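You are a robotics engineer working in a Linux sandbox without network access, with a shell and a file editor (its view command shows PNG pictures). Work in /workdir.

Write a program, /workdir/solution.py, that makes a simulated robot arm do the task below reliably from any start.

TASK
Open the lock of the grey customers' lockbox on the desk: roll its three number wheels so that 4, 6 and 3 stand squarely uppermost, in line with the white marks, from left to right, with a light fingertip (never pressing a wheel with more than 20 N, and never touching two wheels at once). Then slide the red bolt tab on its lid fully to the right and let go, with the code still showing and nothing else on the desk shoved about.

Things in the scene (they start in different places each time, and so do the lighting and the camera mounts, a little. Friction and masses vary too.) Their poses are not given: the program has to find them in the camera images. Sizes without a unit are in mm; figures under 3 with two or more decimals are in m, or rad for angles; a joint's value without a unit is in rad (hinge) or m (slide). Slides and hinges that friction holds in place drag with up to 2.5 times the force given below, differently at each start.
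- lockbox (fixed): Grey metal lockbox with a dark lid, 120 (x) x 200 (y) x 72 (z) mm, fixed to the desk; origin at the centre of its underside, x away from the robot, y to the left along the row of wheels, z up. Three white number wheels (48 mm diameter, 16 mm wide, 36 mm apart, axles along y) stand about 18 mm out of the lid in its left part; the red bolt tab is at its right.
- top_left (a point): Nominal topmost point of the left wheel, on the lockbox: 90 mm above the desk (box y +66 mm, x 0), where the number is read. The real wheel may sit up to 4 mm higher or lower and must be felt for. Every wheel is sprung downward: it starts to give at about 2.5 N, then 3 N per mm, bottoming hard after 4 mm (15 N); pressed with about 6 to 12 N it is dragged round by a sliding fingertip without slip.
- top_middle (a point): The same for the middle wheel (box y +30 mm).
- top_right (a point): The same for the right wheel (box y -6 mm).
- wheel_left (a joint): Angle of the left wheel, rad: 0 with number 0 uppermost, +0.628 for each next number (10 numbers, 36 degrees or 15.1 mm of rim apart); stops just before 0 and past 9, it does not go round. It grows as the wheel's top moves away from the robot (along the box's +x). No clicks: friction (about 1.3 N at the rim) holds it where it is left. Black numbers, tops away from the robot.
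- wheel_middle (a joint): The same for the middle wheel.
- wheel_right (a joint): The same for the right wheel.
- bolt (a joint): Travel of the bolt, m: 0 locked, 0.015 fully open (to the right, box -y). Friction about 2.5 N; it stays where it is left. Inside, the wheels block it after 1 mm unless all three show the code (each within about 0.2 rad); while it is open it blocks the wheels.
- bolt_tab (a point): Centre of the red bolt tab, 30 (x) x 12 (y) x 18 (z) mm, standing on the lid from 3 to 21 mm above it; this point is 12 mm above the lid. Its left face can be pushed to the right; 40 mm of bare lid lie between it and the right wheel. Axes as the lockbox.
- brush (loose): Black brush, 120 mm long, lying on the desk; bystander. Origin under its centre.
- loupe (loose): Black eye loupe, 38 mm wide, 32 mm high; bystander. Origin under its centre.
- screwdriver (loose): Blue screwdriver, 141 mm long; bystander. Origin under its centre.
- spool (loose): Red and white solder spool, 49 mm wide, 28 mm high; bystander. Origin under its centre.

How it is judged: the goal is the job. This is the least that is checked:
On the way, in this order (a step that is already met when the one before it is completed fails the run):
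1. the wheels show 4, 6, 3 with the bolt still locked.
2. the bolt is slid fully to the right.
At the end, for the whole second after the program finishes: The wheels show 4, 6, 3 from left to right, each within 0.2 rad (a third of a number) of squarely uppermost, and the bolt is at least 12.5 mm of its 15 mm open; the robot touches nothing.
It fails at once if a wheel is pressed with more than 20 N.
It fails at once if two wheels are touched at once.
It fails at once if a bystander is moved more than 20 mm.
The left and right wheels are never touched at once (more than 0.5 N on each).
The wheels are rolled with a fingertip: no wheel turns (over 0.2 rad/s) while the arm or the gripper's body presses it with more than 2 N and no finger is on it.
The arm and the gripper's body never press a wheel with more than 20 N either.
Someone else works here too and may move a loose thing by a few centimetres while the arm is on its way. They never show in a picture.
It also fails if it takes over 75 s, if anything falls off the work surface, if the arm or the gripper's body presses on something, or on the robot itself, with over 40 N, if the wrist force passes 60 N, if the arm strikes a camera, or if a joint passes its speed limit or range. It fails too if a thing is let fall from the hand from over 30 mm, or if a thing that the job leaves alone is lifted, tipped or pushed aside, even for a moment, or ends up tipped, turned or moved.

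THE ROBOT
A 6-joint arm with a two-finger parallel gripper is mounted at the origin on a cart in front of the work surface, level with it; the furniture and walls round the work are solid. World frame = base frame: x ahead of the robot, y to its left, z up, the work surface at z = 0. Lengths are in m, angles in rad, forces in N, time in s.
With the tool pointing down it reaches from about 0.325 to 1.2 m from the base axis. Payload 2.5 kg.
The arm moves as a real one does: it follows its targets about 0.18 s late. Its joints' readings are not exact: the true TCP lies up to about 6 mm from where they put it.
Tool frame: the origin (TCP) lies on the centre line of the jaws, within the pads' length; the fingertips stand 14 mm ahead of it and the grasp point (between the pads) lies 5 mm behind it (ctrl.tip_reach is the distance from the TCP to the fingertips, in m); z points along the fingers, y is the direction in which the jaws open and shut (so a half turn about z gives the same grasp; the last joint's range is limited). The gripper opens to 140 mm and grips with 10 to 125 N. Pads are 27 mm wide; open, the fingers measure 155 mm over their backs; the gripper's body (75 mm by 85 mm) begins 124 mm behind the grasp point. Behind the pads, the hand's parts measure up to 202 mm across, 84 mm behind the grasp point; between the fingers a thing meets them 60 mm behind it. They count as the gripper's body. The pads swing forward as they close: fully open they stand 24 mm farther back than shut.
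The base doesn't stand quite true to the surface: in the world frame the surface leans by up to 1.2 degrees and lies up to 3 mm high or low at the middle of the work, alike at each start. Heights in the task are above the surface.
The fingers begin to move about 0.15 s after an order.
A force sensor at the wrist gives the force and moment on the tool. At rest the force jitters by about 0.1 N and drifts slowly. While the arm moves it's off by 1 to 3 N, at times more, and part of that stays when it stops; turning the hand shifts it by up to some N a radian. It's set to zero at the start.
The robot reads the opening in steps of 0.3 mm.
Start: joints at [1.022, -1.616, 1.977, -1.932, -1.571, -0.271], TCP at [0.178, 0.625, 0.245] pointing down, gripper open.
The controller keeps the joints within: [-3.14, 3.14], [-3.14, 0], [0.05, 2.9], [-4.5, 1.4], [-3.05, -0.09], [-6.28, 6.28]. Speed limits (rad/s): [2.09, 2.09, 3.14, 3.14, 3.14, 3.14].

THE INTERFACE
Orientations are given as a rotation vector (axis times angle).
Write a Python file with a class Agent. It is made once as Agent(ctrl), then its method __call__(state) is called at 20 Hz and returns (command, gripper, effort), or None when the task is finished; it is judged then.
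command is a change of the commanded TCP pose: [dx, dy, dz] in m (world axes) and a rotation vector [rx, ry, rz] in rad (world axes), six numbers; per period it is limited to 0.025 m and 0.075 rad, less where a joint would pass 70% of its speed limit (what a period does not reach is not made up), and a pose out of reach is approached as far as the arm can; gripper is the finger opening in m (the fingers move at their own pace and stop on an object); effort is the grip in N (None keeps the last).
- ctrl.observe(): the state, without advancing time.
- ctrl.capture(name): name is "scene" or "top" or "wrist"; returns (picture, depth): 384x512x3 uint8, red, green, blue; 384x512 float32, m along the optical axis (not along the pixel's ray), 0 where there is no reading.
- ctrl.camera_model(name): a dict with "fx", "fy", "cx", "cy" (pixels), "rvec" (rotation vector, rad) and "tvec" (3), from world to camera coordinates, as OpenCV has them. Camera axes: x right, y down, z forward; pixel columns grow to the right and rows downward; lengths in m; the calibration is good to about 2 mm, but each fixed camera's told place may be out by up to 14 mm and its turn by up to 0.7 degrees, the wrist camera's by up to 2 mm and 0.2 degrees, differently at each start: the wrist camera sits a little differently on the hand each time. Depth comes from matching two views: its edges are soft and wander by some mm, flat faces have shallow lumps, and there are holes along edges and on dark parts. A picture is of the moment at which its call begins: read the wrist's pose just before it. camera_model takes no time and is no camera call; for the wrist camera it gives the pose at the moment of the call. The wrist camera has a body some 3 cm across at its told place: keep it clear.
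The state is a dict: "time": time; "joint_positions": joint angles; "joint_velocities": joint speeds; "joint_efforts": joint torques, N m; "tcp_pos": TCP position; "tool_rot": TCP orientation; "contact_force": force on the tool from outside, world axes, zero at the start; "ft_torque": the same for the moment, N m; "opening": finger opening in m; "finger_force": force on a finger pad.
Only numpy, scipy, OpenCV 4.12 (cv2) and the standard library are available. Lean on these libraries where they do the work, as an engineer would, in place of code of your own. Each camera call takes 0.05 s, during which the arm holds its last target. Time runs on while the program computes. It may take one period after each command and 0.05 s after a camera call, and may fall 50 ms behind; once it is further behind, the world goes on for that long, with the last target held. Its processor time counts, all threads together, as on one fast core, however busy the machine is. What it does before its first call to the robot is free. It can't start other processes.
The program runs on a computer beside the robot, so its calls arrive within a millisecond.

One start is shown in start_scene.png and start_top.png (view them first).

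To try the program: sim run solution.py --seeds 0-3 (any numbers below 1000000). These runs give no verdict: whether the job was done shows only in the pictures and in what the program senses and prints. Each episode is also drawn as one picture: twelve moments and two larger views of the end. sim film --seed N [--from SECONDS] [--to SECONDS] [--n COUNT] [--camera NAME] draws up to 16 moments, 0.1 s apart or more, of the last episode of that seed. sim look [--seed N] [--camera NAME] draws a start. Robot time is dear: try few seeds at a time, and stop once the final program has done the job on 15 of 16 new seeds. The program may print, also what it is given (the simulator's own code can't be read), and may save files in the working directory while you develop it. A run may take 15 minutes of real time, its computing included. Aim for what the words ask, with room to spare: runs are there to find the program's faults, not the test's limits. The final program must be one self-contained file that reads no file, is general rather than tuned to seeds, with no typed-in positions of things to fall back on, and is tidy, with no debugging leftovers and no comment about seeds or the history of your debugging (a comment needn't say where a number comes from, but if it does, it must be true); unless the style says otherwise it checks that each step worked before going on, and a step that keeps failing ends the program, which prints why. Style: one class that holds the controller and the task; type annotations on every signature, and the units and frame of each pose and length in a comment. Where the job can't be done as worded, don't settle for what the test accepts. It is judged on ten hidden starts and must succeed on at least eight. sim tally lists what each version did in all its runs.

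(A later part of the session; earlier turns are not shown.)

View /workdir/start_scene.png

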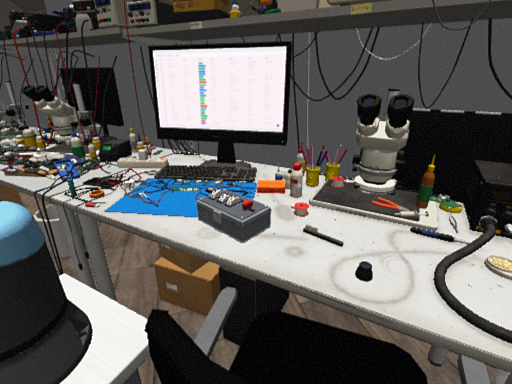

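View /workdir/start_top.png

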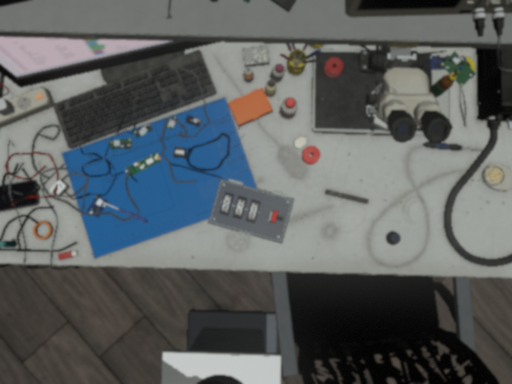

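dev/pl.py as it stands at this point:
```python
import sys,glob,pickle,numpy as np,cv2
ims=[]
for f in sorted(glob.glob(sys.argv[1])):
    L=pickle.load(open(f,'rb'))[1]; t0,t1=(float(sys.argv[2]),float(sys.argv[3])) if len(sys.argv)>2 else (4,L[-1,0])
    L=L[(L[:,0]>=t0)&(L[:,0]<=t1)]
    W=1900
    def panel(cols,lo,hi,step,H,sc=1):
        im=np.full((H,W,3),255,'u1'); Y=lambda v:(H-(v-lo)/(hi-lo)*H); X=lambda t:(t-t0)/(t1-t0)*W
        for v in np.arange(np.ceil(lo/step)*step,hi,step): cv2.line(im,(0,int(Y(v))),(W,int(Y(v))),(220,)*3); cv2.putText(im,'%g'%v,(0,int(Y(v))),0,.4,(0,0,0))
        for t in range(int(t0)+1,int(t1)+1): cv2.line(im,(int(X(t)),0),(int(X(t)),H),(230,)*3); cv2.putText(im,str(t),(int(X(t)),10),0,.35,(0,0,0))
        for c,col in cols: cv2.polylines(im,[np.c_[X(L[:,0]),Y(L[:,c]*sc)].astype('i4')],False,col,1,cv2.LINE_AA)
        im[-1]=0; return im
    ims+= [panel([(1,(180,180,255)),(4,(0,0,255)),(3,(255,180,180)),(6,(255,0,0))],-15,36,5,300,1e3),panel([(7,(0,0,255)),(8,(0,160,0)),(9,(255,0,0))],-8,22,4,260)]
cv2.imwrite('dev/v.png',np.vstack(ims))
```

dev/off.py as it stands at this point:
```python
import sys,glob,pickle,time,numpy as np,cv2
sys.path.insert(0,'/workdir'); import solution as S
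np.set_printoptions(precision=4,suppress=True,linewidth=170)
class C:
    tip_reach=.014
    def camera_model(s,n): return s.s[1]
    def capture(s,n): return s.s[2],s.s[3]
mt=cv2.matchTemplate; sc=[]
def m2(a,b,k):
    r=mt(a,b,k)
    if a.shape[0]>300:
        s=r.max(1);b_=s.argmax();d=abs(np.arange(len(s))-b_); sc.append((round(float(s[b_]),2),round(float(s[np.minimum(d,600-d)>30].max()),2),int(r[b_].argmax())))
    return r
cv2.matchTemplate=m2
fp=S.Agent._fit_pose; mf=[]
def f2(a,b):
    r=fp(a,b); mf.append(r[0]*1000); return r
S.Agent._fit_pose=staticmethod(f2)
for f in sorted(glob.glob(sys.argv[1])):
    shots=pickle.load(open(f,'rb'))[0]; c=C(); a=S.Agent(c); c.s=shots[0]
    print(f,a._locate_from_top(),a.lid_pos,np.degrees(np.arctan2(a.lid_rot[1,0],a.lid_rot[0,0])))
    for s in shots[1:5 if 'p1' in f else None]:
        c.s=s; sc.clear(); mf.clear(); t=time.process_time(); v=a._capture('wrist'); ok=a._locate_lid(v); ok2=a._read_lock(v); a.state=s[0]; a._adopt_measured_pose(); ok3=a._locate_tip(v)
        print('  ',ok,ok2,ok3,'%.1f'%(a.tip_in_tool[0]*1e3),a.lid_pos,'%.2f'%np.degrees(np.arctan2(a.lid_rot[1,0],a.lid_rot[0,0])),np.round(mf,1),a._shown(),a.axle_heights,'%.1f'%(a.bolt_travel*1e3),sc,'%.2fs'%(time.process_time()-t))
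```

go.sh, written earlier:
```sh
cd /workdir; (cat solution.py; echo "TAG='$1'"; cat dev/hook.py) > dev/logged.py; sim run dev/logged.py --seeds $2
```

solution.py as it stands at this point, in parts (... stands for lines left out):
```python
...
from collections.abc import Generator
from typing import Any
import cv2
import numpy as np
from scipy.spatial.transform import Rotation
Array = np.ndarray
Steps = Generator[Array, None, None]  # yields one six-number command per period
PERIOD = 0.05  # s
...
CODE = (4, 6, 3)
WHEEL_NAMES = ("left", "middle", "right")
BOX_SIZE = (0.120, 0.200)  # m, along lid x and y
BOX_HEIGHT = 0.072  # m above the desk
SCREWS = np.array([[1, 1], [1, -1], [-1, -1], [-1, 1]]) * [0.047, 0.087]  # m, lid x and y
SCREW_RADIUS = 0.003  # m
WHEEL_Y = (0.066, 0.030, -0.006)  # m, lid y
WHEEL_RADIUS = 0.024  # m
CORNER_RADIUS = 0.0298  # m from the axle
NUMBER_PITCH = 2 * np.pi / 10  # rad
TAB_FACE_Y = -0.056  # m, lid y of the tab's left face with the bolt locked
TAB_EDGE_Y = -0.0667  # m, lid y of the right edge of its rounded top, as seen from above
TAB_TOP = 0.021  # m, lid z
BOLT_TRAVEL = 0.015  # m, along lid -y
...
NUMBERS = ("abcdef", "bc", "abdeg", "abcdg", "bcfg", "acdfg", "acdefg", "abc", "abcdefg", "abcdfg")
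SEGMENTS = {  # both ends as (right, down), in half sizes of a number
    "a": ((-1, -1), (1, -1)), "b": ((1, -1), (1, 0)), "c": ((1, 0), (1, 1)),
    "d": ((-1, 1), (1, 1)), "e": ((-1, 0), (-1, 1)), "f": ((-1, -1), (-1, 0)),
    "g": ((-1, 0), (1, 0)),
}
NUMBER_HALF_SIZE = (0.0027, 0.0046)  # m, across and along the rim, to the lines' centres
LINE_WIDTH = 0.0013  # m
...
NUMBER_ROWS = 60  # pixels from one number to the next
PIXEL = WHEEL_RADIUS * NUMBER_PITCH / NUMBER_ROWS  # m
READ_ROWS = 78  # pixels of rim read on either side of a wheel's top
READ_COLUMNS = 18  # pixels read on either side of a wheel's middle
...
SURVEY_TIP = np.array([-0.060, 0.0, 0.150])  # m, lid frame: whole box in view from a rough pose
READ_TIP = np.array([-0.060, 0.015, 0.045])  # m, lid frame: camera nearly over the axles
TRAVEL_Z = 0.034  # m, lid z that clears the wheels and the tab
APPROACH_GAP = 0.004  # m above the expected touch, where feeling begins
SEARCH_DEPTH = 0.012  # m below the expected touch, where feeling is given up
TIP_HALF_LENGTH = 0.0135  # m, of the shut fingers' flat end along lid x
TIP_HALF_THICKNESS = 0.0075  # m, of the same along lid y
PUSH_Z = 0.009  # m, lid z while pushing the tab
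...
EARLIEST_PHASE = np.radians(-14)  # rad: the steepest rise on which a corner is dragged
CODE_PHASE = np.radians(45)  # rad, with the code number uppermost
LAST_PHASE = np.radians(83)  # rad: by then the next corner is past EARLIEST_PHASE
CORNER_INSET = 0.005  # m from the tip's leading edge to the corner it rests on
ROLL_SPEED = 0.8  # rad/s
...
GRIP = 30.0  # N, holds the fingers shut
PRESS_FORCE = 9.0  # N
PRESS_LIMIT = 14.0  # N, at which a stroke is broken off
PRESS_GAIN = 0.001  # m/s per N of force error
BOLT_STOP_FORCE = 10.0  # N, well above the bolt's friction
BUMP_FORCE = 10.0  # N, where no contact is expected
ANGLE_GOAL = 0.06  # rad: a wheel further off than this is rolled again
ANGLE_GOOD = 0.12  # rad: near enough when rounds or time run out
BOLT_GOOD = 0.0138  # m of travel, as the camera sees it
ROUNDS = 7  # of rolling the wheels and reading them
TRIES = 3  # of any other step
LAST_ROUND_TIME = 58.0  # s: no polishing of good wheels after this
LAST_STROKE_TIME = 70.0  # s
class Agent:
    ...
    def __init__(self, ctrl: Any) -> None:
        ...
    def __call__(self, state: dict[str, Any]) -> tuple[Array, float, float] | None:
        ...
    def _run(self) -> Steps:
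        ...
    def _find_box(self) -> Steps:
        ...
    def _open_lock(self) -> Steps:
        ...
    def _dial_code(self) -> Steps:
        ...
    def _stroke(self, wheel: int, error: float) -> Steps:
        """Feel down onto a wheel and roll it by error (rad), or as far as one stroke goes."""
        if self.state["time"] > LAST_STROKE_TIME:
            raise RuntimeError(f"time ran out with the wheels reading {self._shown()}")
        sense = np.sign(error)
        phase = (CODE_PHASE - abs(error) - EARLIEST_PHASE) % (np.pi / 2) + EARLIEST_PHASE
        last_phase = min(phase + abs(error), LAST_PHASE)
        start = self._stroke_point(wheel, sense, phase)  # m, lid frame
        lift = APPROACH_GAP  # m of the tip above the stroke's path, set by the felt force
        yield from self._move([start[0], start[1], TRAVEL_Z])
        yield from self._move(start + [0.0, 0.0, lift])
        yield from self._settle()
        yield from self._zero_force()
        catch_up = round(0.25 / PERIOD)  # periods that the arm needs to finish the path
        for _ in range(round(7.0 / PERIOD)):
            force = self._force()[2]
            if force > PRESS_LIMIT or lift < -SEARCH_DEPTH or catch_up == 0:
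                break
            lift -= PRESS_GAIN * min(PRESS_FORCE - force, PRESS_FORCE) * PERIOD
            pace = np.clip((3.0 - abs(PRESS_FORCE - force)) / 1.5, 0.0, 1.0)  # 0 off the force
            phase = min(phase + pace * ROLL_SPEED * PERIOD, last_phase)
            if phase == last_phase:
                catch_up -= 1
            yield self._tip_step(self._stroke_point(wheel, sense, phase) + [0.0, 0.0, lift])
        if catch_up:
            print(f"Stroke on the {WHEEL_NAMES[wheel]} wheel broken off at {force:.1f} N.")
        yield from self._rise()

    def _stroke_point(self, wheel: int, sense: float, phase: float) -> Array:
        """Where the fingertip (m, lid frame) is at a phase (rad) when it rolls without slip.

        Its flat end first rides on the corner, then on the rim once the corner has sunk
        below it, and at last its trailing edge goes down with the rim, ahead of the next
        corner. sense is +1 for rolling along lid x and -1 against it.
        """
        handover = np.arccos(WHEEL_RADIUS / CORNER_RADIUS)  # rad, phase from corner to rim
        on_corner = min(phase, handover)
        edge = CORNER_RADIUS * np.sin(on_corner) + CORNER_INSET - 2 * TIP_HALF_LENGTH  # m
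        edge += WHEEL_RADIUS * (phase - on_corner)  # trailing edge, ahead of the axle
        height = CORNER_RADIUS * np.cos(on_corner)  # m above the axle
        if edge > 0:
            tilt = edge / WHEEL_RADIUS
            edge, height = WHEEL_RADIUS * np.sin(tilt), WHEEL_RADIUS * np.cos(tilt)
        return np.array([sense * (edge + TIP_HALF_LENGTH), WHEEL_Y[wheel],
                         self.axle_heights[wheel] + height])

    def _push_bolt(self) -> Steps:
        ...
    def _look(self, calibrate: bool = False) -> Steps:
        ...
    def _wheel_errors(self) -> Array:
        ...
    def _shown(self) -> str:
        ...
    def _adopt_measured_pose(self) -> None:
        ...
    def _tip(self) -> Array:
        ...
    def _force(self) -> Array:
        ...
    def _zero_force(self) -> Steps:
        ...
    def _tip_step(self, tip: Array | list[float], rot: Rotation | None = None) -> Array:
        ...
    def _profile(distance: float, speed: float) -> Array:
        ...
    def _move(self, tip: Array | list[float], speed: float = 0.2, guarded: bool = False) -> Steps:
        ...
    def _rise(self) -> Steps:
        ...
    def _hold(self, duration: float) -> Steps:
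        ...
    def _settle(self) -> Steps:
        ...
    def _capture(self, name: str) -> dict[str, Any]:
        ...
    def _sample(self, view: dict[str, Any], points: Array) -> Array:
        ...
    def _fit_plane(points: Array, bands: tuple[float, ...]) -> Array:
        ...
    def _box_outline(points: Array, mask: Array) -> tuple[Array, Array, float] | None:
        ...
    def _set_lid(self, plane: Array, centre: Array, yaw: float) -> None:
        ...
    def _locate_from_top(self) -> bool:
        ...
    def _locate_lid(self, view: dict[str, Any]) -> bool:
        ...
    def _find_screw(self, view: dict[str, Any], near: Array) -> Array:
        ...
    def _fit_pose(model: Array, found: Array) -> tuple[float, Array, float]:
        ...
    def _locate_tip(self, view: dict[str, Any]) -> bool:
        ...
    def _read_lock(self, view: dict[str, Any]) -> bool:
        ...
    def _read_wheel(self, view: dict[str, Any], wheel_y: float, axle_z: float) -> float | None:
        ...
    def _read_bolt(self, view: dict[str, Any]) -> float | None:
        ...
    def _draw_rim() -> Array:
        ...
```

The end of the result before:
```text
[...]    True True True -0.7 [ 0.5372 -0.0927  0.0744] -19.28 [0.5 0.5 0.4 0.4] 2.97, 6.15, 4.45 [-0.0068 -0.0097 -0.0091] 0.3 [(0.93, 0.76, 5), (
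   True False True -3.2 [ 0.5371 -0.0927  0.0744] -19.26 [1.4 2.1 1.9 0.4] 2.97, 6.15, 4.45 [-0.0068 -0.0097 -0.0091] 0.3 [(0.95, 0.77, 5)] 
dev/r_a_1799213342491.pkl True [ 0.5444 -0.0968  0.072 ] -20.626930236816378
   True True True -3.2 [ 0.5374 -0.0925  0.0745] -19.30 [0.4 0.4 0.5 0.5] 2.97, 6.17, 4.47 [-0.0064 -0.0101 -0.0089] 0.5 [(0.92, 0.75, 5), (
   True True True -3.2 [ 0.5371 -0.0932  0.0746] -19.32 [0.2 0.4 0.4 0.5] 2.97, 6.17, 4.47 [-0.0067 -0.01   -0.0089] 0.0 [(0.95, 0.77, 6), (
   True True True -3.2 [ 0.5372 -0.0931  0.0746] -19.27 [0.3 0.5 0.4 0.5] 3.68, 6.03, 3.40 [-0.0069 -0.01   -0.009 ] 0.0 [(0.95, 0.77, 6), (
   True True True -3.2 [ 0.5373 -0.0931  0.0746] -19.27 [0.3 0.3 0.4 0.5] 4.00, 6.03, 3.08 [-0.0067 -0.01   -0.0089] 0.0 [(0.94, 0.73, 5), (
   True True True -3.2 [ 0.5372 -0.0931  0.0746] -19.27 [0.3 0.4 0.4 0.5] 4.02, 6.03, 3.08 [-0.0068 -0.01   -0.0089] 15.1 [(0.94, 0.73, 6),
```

```bash
cd /workdir && bash dev/go.sh b 1-2; python3 dev/pl.py 'dev/r_b_*'
```

View /workdir/dev/v.png

```text
seed 1: ran (38.35 s)
  peaks (forces smoothed over 0.04 s; joint_speed as a share of its limit): {'wrist_N': 17.73, 'joint_speed': 0.45}
  printed:
    4.5 True 0.98, 5.52, 4.20 [15.8 19.9 16.1] bolt 0.0 [0.5272 0.0439 0.0753] tip 0.0
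    19.1 True 2.78, 6.00, 3.10 [16.1 20.  16.2] bolt 0.0 [0.5272 0.044  0.0753] tip -3.0
    28.4 True 3.98, 6.00, 3.05 [15.7 19.9 16.2] bolt -0.2 [0.5272 0.0438 0.0753] tip -3.0
    37.0 True 4.00, 6.02, 3.07 [15.9 19.9 16.2] bolt 14.9 [0.5271 0.044  0.0753] tip -3.0
    Lock open: wheels read 4.00, 6.02, 3.07, bolt 14.9 mm.
seed 2: ran (41.7 s)
  peaks (forces smoothed over 0.04 s; joint_speed as a share of its limit): {'wrist_N': 17.27, 'joint_speed': 0.51}
  printed:
    5.0 True 3.25, 6.80, 4.72 [15.3 16.6 17.9] bolt -0.2 [ 0.5105 -0.0877  0.0753] tip 0.0
    17.8 True 4.00, 6.10, 4.48 [15.2 16.6 17.9] bolt -0.2 [ 0.5105 -0.0877  0.0753] tip -3.2
    27.1 True 4.02, 6.07, 3.10 [15.3 16.8 17.8] bolt -0.2 [ 0.5104 -0.0876  0.0753] tip -3.2
    31.9 True 4.00, 6.07, 3.08 [15.2 16.7 18. ] bolt -0.2 [ 0.5105 -0.0876  0.0753] tip -3.2
    40.4 True 4.00, 6.07, 3.08 [15.2 16.7 18. ] bolt 14.6 [ 0.5105 -0.0875  0.0753] tip -3.2
    Lock open: wheels read 4.00, 6.07, 3.08, bolt 14.6 mm.
seed 1 drawn, picture: /workdir/pics/film_13_1.png
seed 2 drawn, picture: /workdir/pics/film_13_2.png
2 run
```

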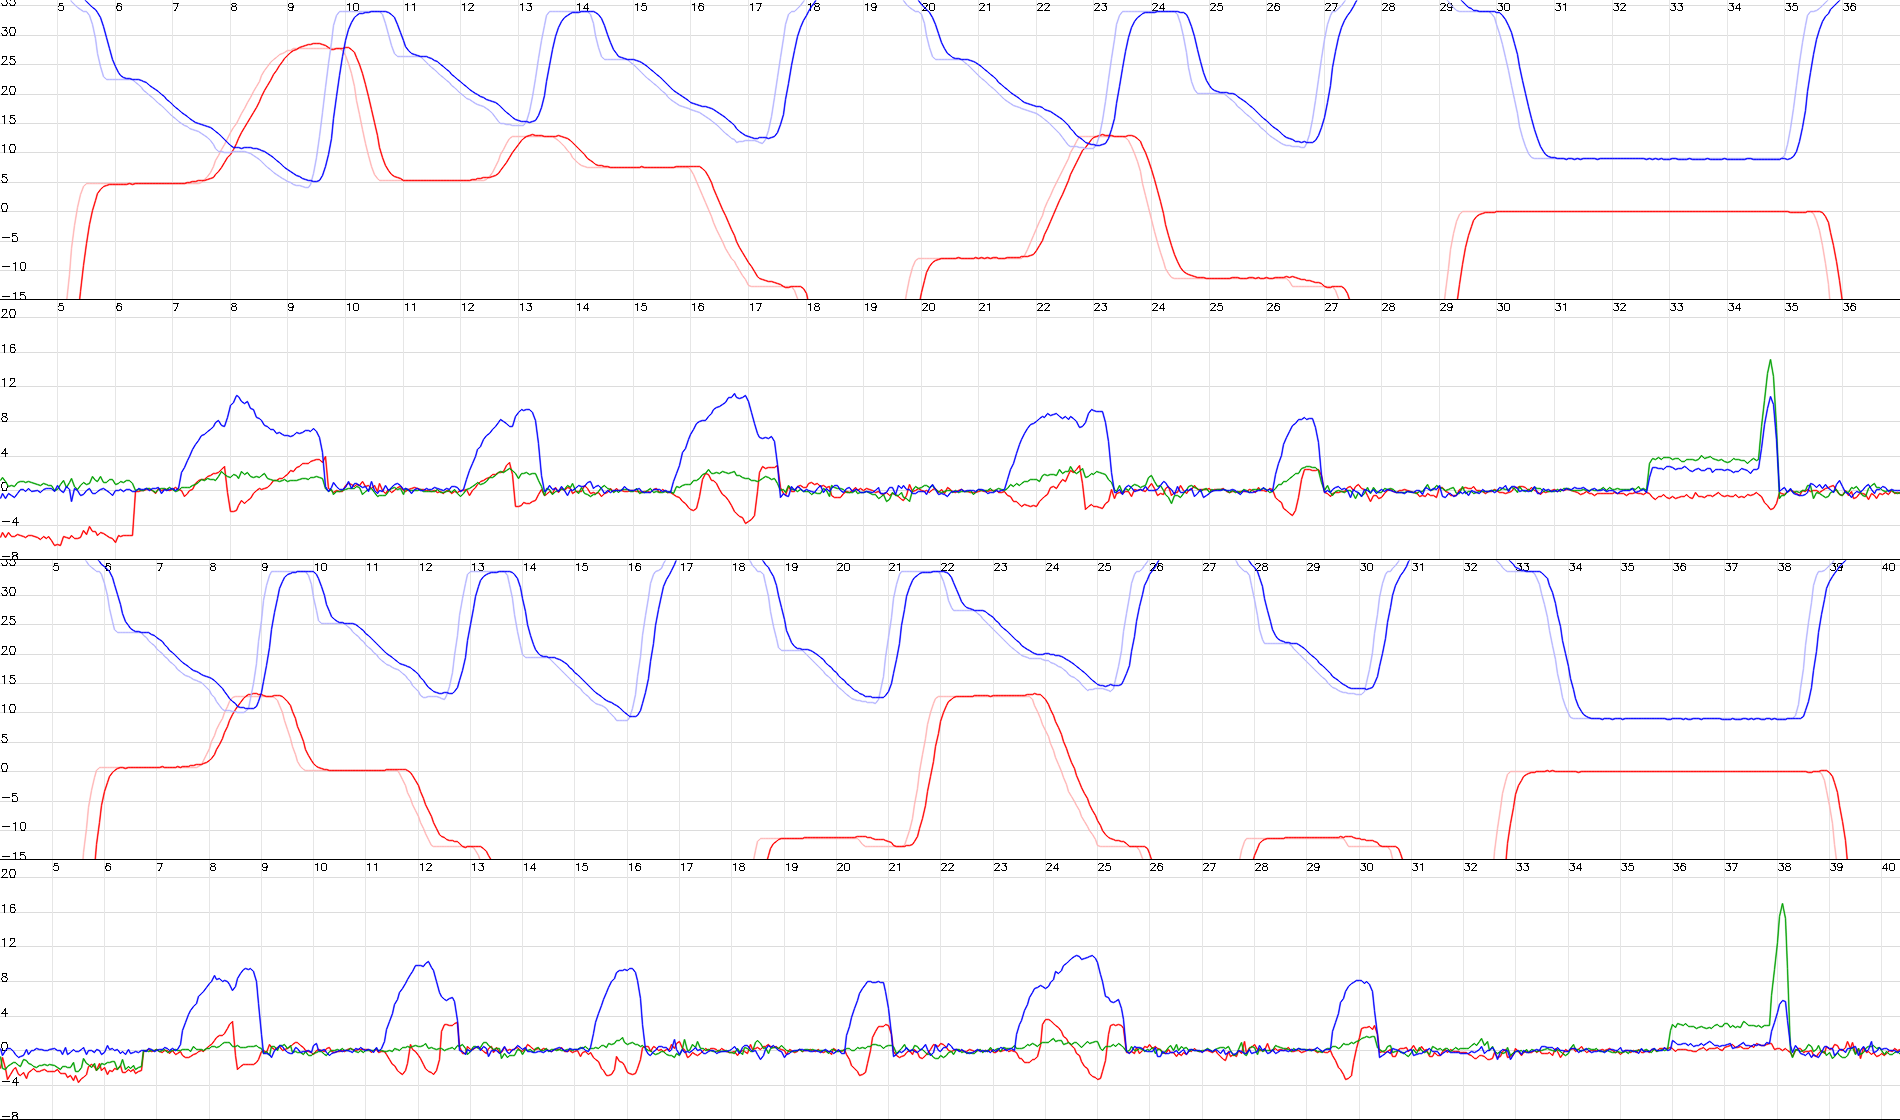

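```bash
cd /workdir && python3 - <<'E'
s=open('solution.py').read()
def rep(a,b):
    global s
    assert s.count(a)==1,a
    s=s.replace(a,b)
def between(a,b,new):
    global s
    i=s.index(a); j=s.index(b,i); s=s[:i]+new+s[j:]
between("        lift = APPROACH_GAP  #","    def _stroke_point",'''        trim = np.array([0.0, 0.0, APPROACH_GAP])  # m, lid axes: from the path to the command
        yield from self._move([start[0], start[1], TRAVEL_Z])
        yield from self._move(start + trim)
        yield from self._settle()
        yield from self._zero_force()
        catch_up = round(0.3 / PERIOD)  # periods that the arm needs to follow a command
        at_end = 0  # periods since the end of the path was commanded
        for _ in range(round(7.0 / PERIOD)):
            force = self._force()[2]
            if force > PRESS_LIMIT or trim[2] < -SEARCH_DEPTH or at_end == 2 * catch_up:
                break
            trim[2] -= PRESS_GAIN * min(PRESS_FORCE - force, PRESS_FORCE) * PERIOD
            pace = np.clip((3.0 - abs(PRESS_FORCE - force)) / 1.5, 0.0, 1.0)  # 0 off the force
            phase = min(phase + pace * ROLL_SPEED * PERIOD, last_phase)
            if phase == last_phase:
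                at_end += 1
            if at_end == catch_up:  # make up what the arm gives way under the load
                trim[0] = (self.target_pos - self.state["tcp_pos"]) @ self.lid_rot[:, 0]
            yield self._tip_step(self._stroke_point(wheel, sense, phase) + trim)
        if at_end < 2 * catch_up:
            print(f"Stroke on the {WHEEL_NAMES[wheel]} wheel broken off at {force:.1f} N.")
        yield from self._rise()

''')
open('solution.py','w').write(s)
E
bash dev/go.sh c 3-6; python3 dev/pl.py 'dev/r_c_*'
```

View /workdir/dev/v.png

```text
seed 3: ran (41.25 s)
  peaks (forces smoothed over 0.04 s; joint_speed as a share of its limit): {'wrist_N': 17.77, 'joint_speed': 0.55}
  printed:
    5.0 True 1.38, 6.63, 5.53 [16.  13.9 21.7] bolt 0.0 [ 0.4992 -0.1004  0.0759] tip 0.0
    20.6 True 2.77, 6.00, 4.37 [16.1 13.9 21.6] bolt 0.0 [ 0.4992 -0.1006  0.076 ] tip -2.2
    31.6 True 3.97, 5.98, 3.03 [16.1 13.9 21.6] bolt 0.0 [ 0.4992 -0.1005  0.0759] tip -2.2
    39.9 True 3.97, 5.98, 3.03 [16.1 13.9 21.5] bolt 14.9 [ 0.4993 -0.1005  0.076 ] tip -2.2
    Lock open: wheels read 3.97, 5.98, 3.03, bolt 14.9 mm.
seed 4: ran (33.9 s)
  peaks (forces smoothed over 0.04 s; joint_speed as a share of its limit): {'wrist_N': 15.32, 'joint_speed': 0.48}
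  printed:
    4.8 True 3.27, 7.95, 4.15 [18.7 19.5 21.4] bolt 0.0 [ 0.5599 -0.0446  0.0725] tip 0.0
    18.1 True 3.98, 7.37, 2.98 [18.7 19.6 21.4] bolt 0.3 [ 0.56   -0.0443  0.0724] tip -1.0
    24.1 True 3.98, 6.02, 2.98 [18.7 19.4 21.5] bolt 0.0 [ 0.56   -0.0446  0.0724] tip -1.0
    32.5 True 3.98, 6.02, 3.00 [18.8 19.6 21.4] bolt 15.1 [ 0.56   -0.0443  0.0725] tip -1.0
    Lock open: wheels read 3.98, 6.02, 3.00, bolt 15.1 mm.
seed 5: ran (40.9 s)
  peaks (forces smoothed over 0.04 s; joint_speed as a share of its limit): {'wrist_N': 17.18, 'joint_speed': 0.44}
  printed:
    5.0 True 1.70, 5.93, 5.48 [14.3 18.2 16. ] bolt -0.2 [0.5509 0.0144 0.0748] tip 0.0
    17.2 True 2.62, 5.93, 4.33 [14.3 18.2 16. ] bolt -0.5 [0.551  0.0143 0.0748] tip -0.2
    30.1 True 3.98, 5.92, 3.02 [14.3 18.2 16. ] bolt -0.2 [0.551  0.0144 0.0748] tip -0.2
    39.5 True 4.00, 5.93, 3.03 [14.3 18.4 15.9] bolt 14.6 [0.5509 0.0144 0.0748] tip -0.2
    Lock open: wheels read 4.00, 5.93, 3.03, bolt 14.6 mm.
seed 6: ran (43.0 s)
  peaks (forces smoothed over 0.04 s; joint_speed as a share of its limit): {'wrist_N': 16.83, 'joint_speed': 0.5}
  printed:
    5.0 True 0.77, 4.62, 5.95 [17.3 18.9 14.9] bolt 0.0 [ 0.5308 -0.0791  0.0764] tip 0.0
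    22.1 True 2.75, 5.97, 4.37 [17.5 18.7 14.9] bolt 0.0 [ 0.5309 -0.0791  0.0764] tip -2.5
    33.4 True 4.00, 5.98, 3.03 [17.4 18.8 14.9] bolt -0.2 [ 0.5308 -0.0792  0.0764] tip -2.5
    41.6 True 3.98, 5.97, 3.02 [17.4 18.8 14.9] bolt 14.9 [ 0.5309 -0.079   0.0764] tip -2.5
    Lock open: wheels read 3.98, 5.97, 3.02, bolt 14.9 mm.
seed 3 drawn, picture: /workdir/pics/film_17_3.png
seed 4 drawn, picture: /workdir/pics/film_17_4.png
seed 5 drawn, picture: /workdir/pics/film_17_5.png
seed 6 drawn, picture: /workdir/pics/film_17_6.png
4 run
```

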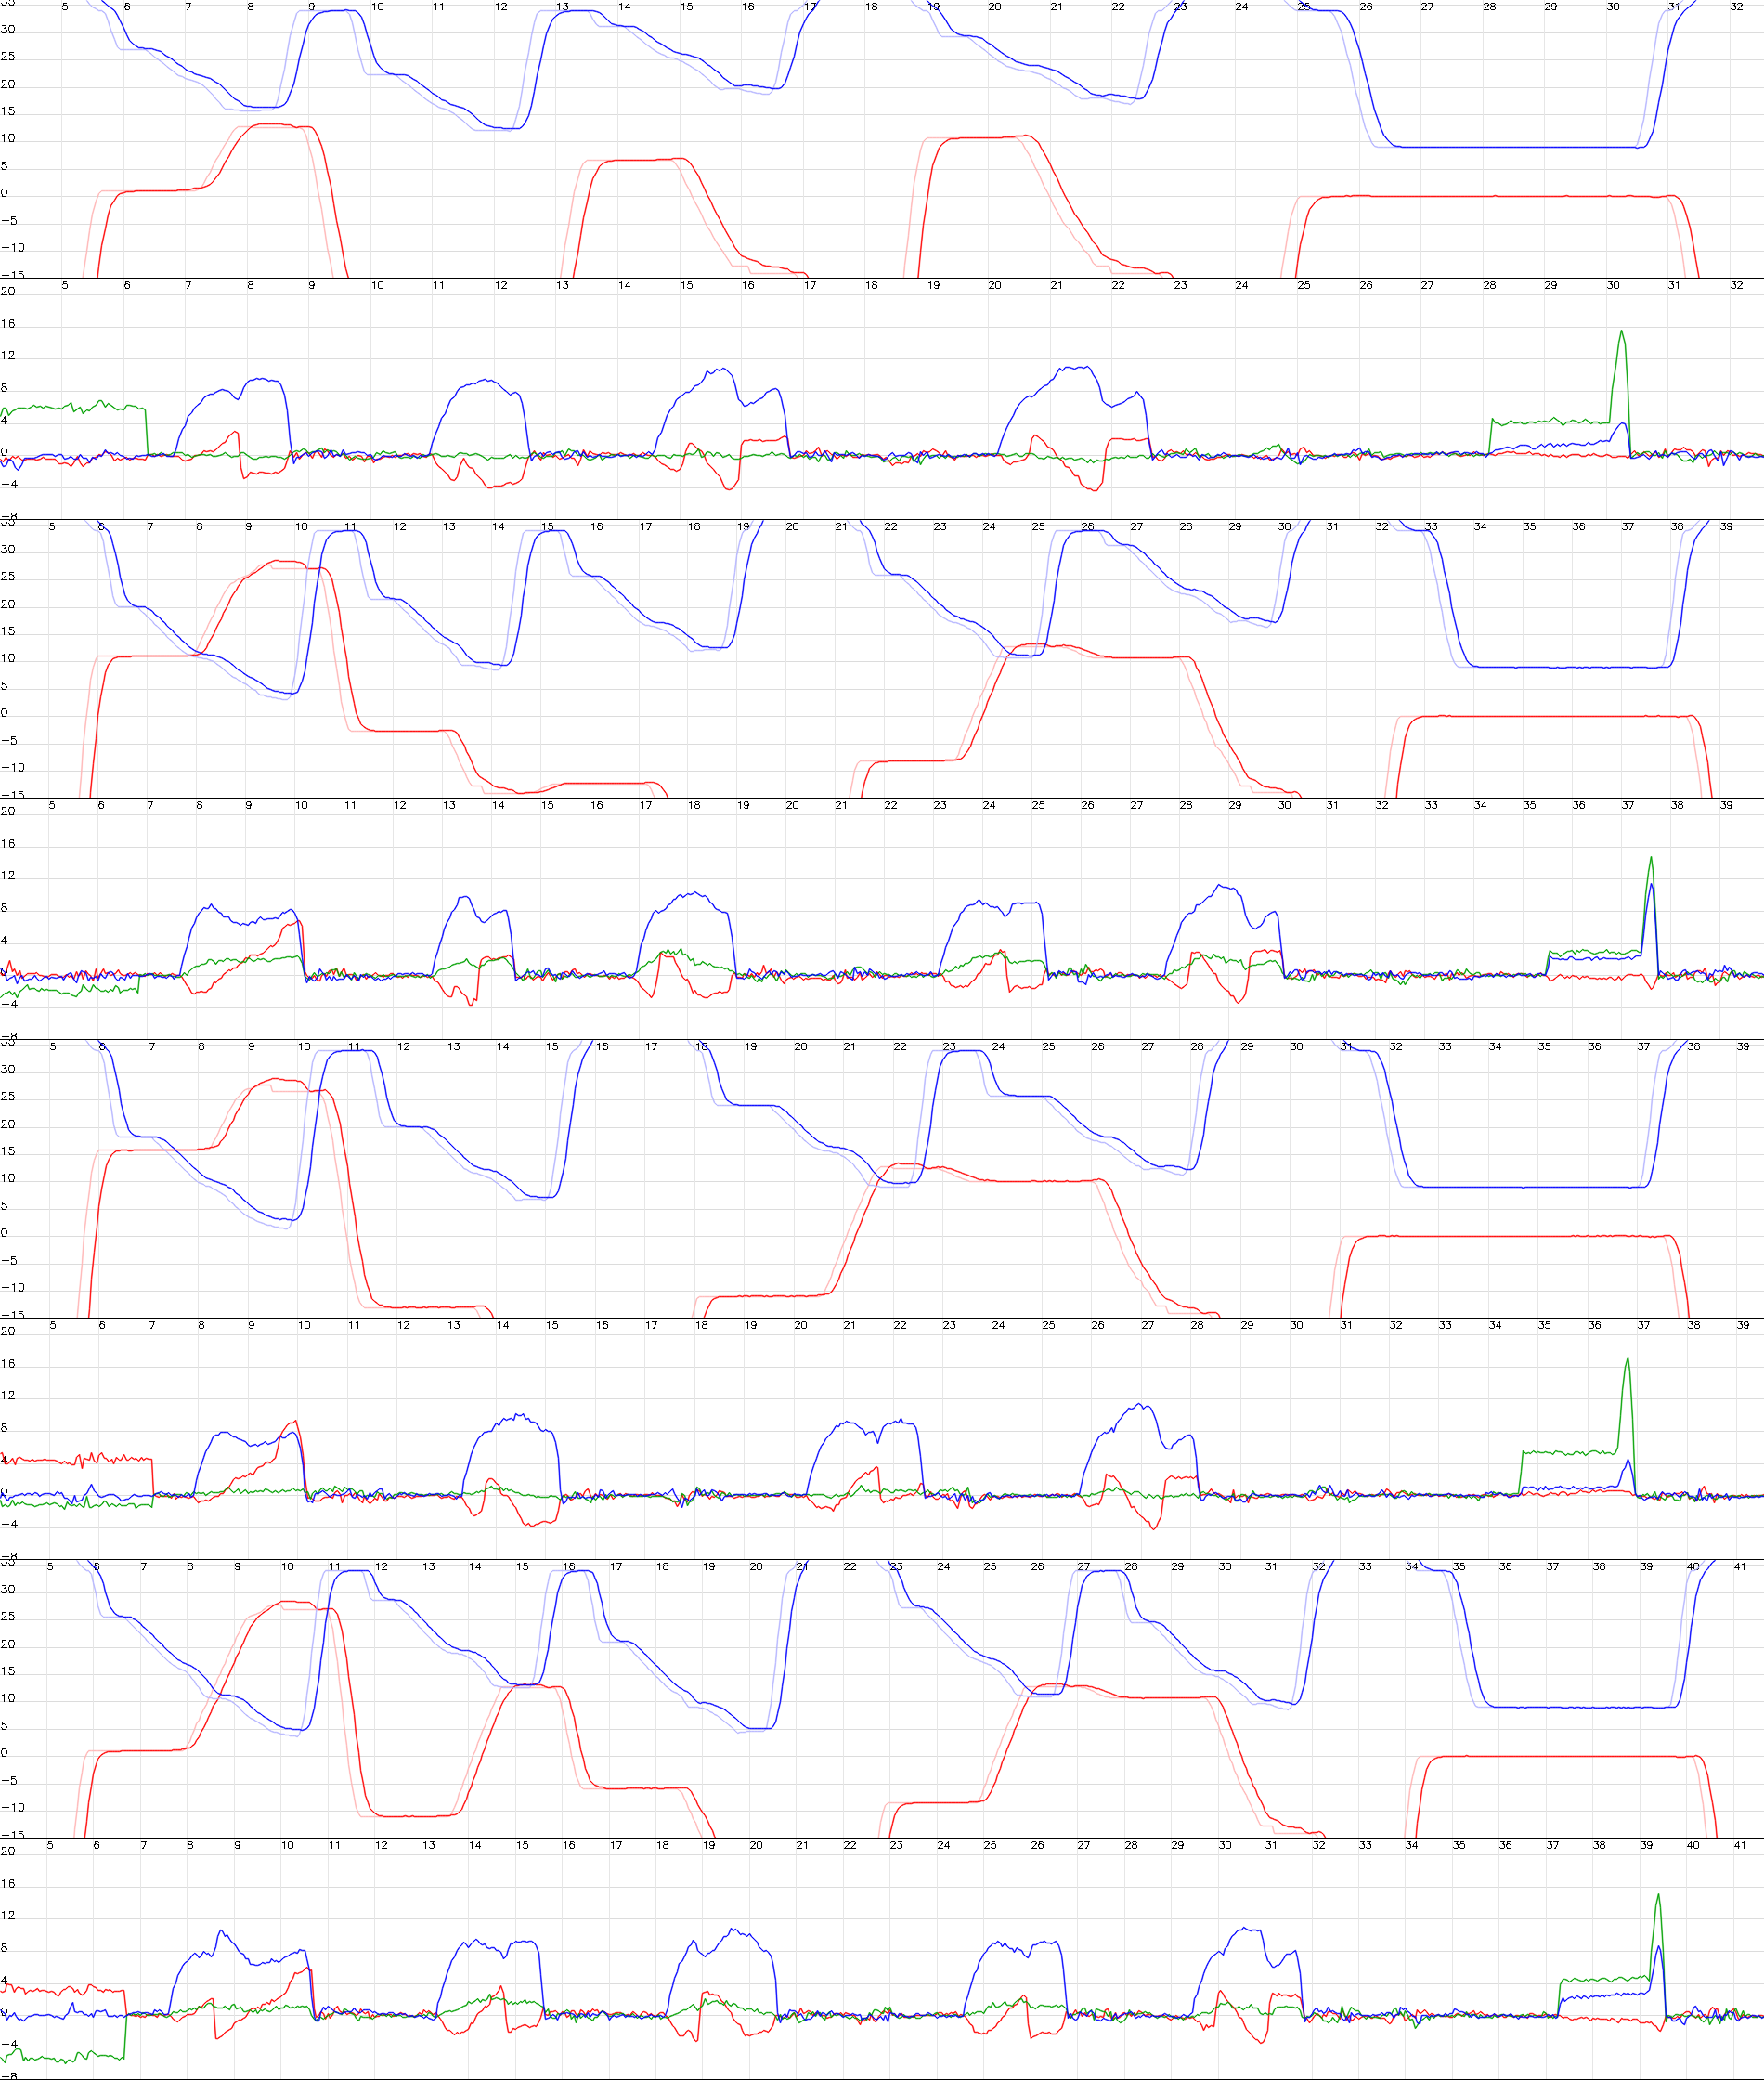

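```bash
cd /workdir && python3 dev/off.py 'dev/r_c_*.pkl' | cut -c1-22,55-230; python3 - <<'E'
import glob,pickle,numpy as np,cv2
ims=[]
for f in sorted(glob.glob('/workdir/dev/r_c_*')):
    shots,L=pickle.load(open(f,'rb'))
    ims.append(np.hstack([shots[2][2][:260,:,::-1],cv2.resize(shots[2][2][180:232,240:304,::-1],None,fx=5,fy=5,interpolation=cv2.INTER_NEAREST),shots[-1][2][:260,:,::-1]]))
cv2.imwrite('dev/v.png',np.vstack(ims))
E
```

View /workdir/dev/v.png

```text
dev/r_c_1799214015293. ] -17.13874053955078
   True True True -1.08 [0.3 0.5 0.4 0.6] 3.27, 7.95, 4.13 [-0.0052 -0.0043 -0.0029] 0.3 [(0.94, 0.73, 6), (0.93, 0.83, 5), (0.93, 0.72, 5)] 0.09s
   True True True -1.02 [0.4 0.4 0.4 0.5] 3.27, 7.95, 4.15 [-0.0053 -0.0045 -0.0026] 0.0 [(0.96, 0.76, 6), (0.96, 0.83, 5), (0.95, 0.74, 5)] 0.02s
   True True True -1.05 [0.4 0.3 0.4 0.3] 3.98, 7.37, 2.98 [-0.0053 -0.0044 -0.0026] 0.3 [(0.95, 0.75, 5), (0.96, 0.84, 4), (0.95, 0.76, 4)] 0.02s
   True True True -1.05 [0.4 0.3 0.4 0.3] 3.98, 6.02, 2.98 [-0.0053 -0.0046 -0.0025] 0.0 [(0.96, 0.76, 5), (0.95, 0.81, 4), (0.96, 0.77, 4)] 0.02s
   True True True -1.07 [0.4 0.3 0.4 0.3] 3.98, 6.02, 3.00 [-0.0052 -0.0044 -0.0026] 15.1 [(0.96, 0.75, 5), (0.95, 0.8, 4), (0.95, 0.76, 4)] 0.02s
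dev/r_c_1799214018309. ] 4.781602382659907
   True True True -2.2[0.4 0.4 0.2 0.4] 1.38, 6.63, 5.52 [-0.0078 -0.0103 -0.0024] 0.5 [(0.93, 0.82, 4), (0.91, 0.77, 4), (0.94, 0.81, 4)] 0.02s
   True True True -2.2[0.3 0.3 0.2 0.2] 1.38, 6.63, 5.53 [-0.008  -0.0101 -0.0023] 0.0 [(0.96, 0.83, 4), (0.95, 0.78, 4), (0.95, 0.82, 4)] 0.02s
   True True True -2.2[0.2 0.2 0.2 0.2] 2.77, 6.00, 4.37 [-0.0079 -0.0101 -0.0024] 0.0 [(0.92, 0.8, 5), (0.96, 0.8, 4), (0.96, 0.74, 4)] 0.02s
   True True True -2.2[0.3 0.3 0.2 0.2] 3.97, 5.98, 3.03 [-0.0079 -0.0101 -0.0024] 0.0 [(0.94, 0.74, 4), (0.96, 0.8, 4), (0.97, 0.75, 4)] 0.02s
   True True True -2.2[0.2 0.2 0.2 0.2] 3.97, 5.98, 3.03 [-0.0079 -0.0101 -0.0025] 14.9 [(0.93, 0.72, 5), (0.95, 0.8, 4), (0.96, 0.74, 4)] 0.02s
dev/r_c_1799214019658.-8.585769653320295
   True True True -0.5.3 0.2 0.2 0.1] 1.68, 5.93, 5.48 [-0.0096 -0.0058 -0.0078] 0.0 [(0.95, 0.8, 4), (0.94, 0.77, 4), (0.95, 0.83, 4)] 0.02s
   True True True -0.5.4 0.3 0.3 0.2] 1.70, 5.93, 5.48 [-0.0097 -0.0058 -0.008 ] -0.2 [(0.97, 0.83, 3), (0.96, 0.79, 3), (0.95, 0.82, 4)] 0.02s
   True True True -0.5.2 0.2 0.2 0.2] 2.62, 5.93, 4.33 [-0.0097 -0.0058 -0.008 ] -0.5 [(0.97, 0.86, 4), (0.95, 0.78, 4), (0.95, 0.75, 5)] 0.02s
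   True True True -0.5.2 0.2 0.2 0.2] 3.98, 5.92, 3.02 [-0.0097 -0.0058 -0.008 ] -0.2 [(0.96, 0.75, 4), (0.95, 0.79, 4), (0.95, 0.74, 4)] 0.02s
   True True True -0.5.2 0.3 0.3 0.2] 4.00, 5.93, 3.03 [-0.0097 -0.0056 -0.0081] 14.6 [(0.95, 0.74, 4), (0.95, 0.79, 4), (0.95, 0.74, 4)] 0.02s
dev/r_c_1799214022398. ] -5.556304931640649
   True True True -2.5 [0.1 0.1 0.2 0. ] 0.73, 4.60, 5.93 [-0.0069 -0.0054 -0.0091] 0.3 [(0.93, 0.77, 5), (0.94, 0.77, 4), (0.93, 0.78, 4)] 0.02s
   True True True -2.5 [0.1 0.  0.2 0.2] 0.77, 4.62, 5.95 [-0.0067 -0.0051 -0.0091] 0.0 [(0.96, 0.81, 4), (0.96, 0.78, 4), (0.96, 0.82, 4)] 0.02s
   True True True -2.5 [0.2 0.1 0.2 0.2] 2.75, 5.97, 4.37 [-0.0065 -0.0053 -0.0091] 0.0 [(0.95, 0.83, 4), (0.96, 0.8, 4), (0.96, 0.76, 4)] 0.02s
   True True True -2.5 [0.2 0.2 0.2 0.2] 4.00, 5.98, 3.03 [-0.0066 -0.0052 -0.0091] -0.2 [(0.95, 0.74, 4), (0.97, 0.81, 4), (0.95, 0.75, 4)] 0.02s
   True True True -2.5 [0.2 0.2 0.2 0.2] 3.98, 5.97, 3.02 [-0.0066 -0.0052 -0.0091] 14.9 [(0.97, 0.75, 4), (0.97, 0.81, 4), (0.95, 0.75, 4)] 0.02s
```

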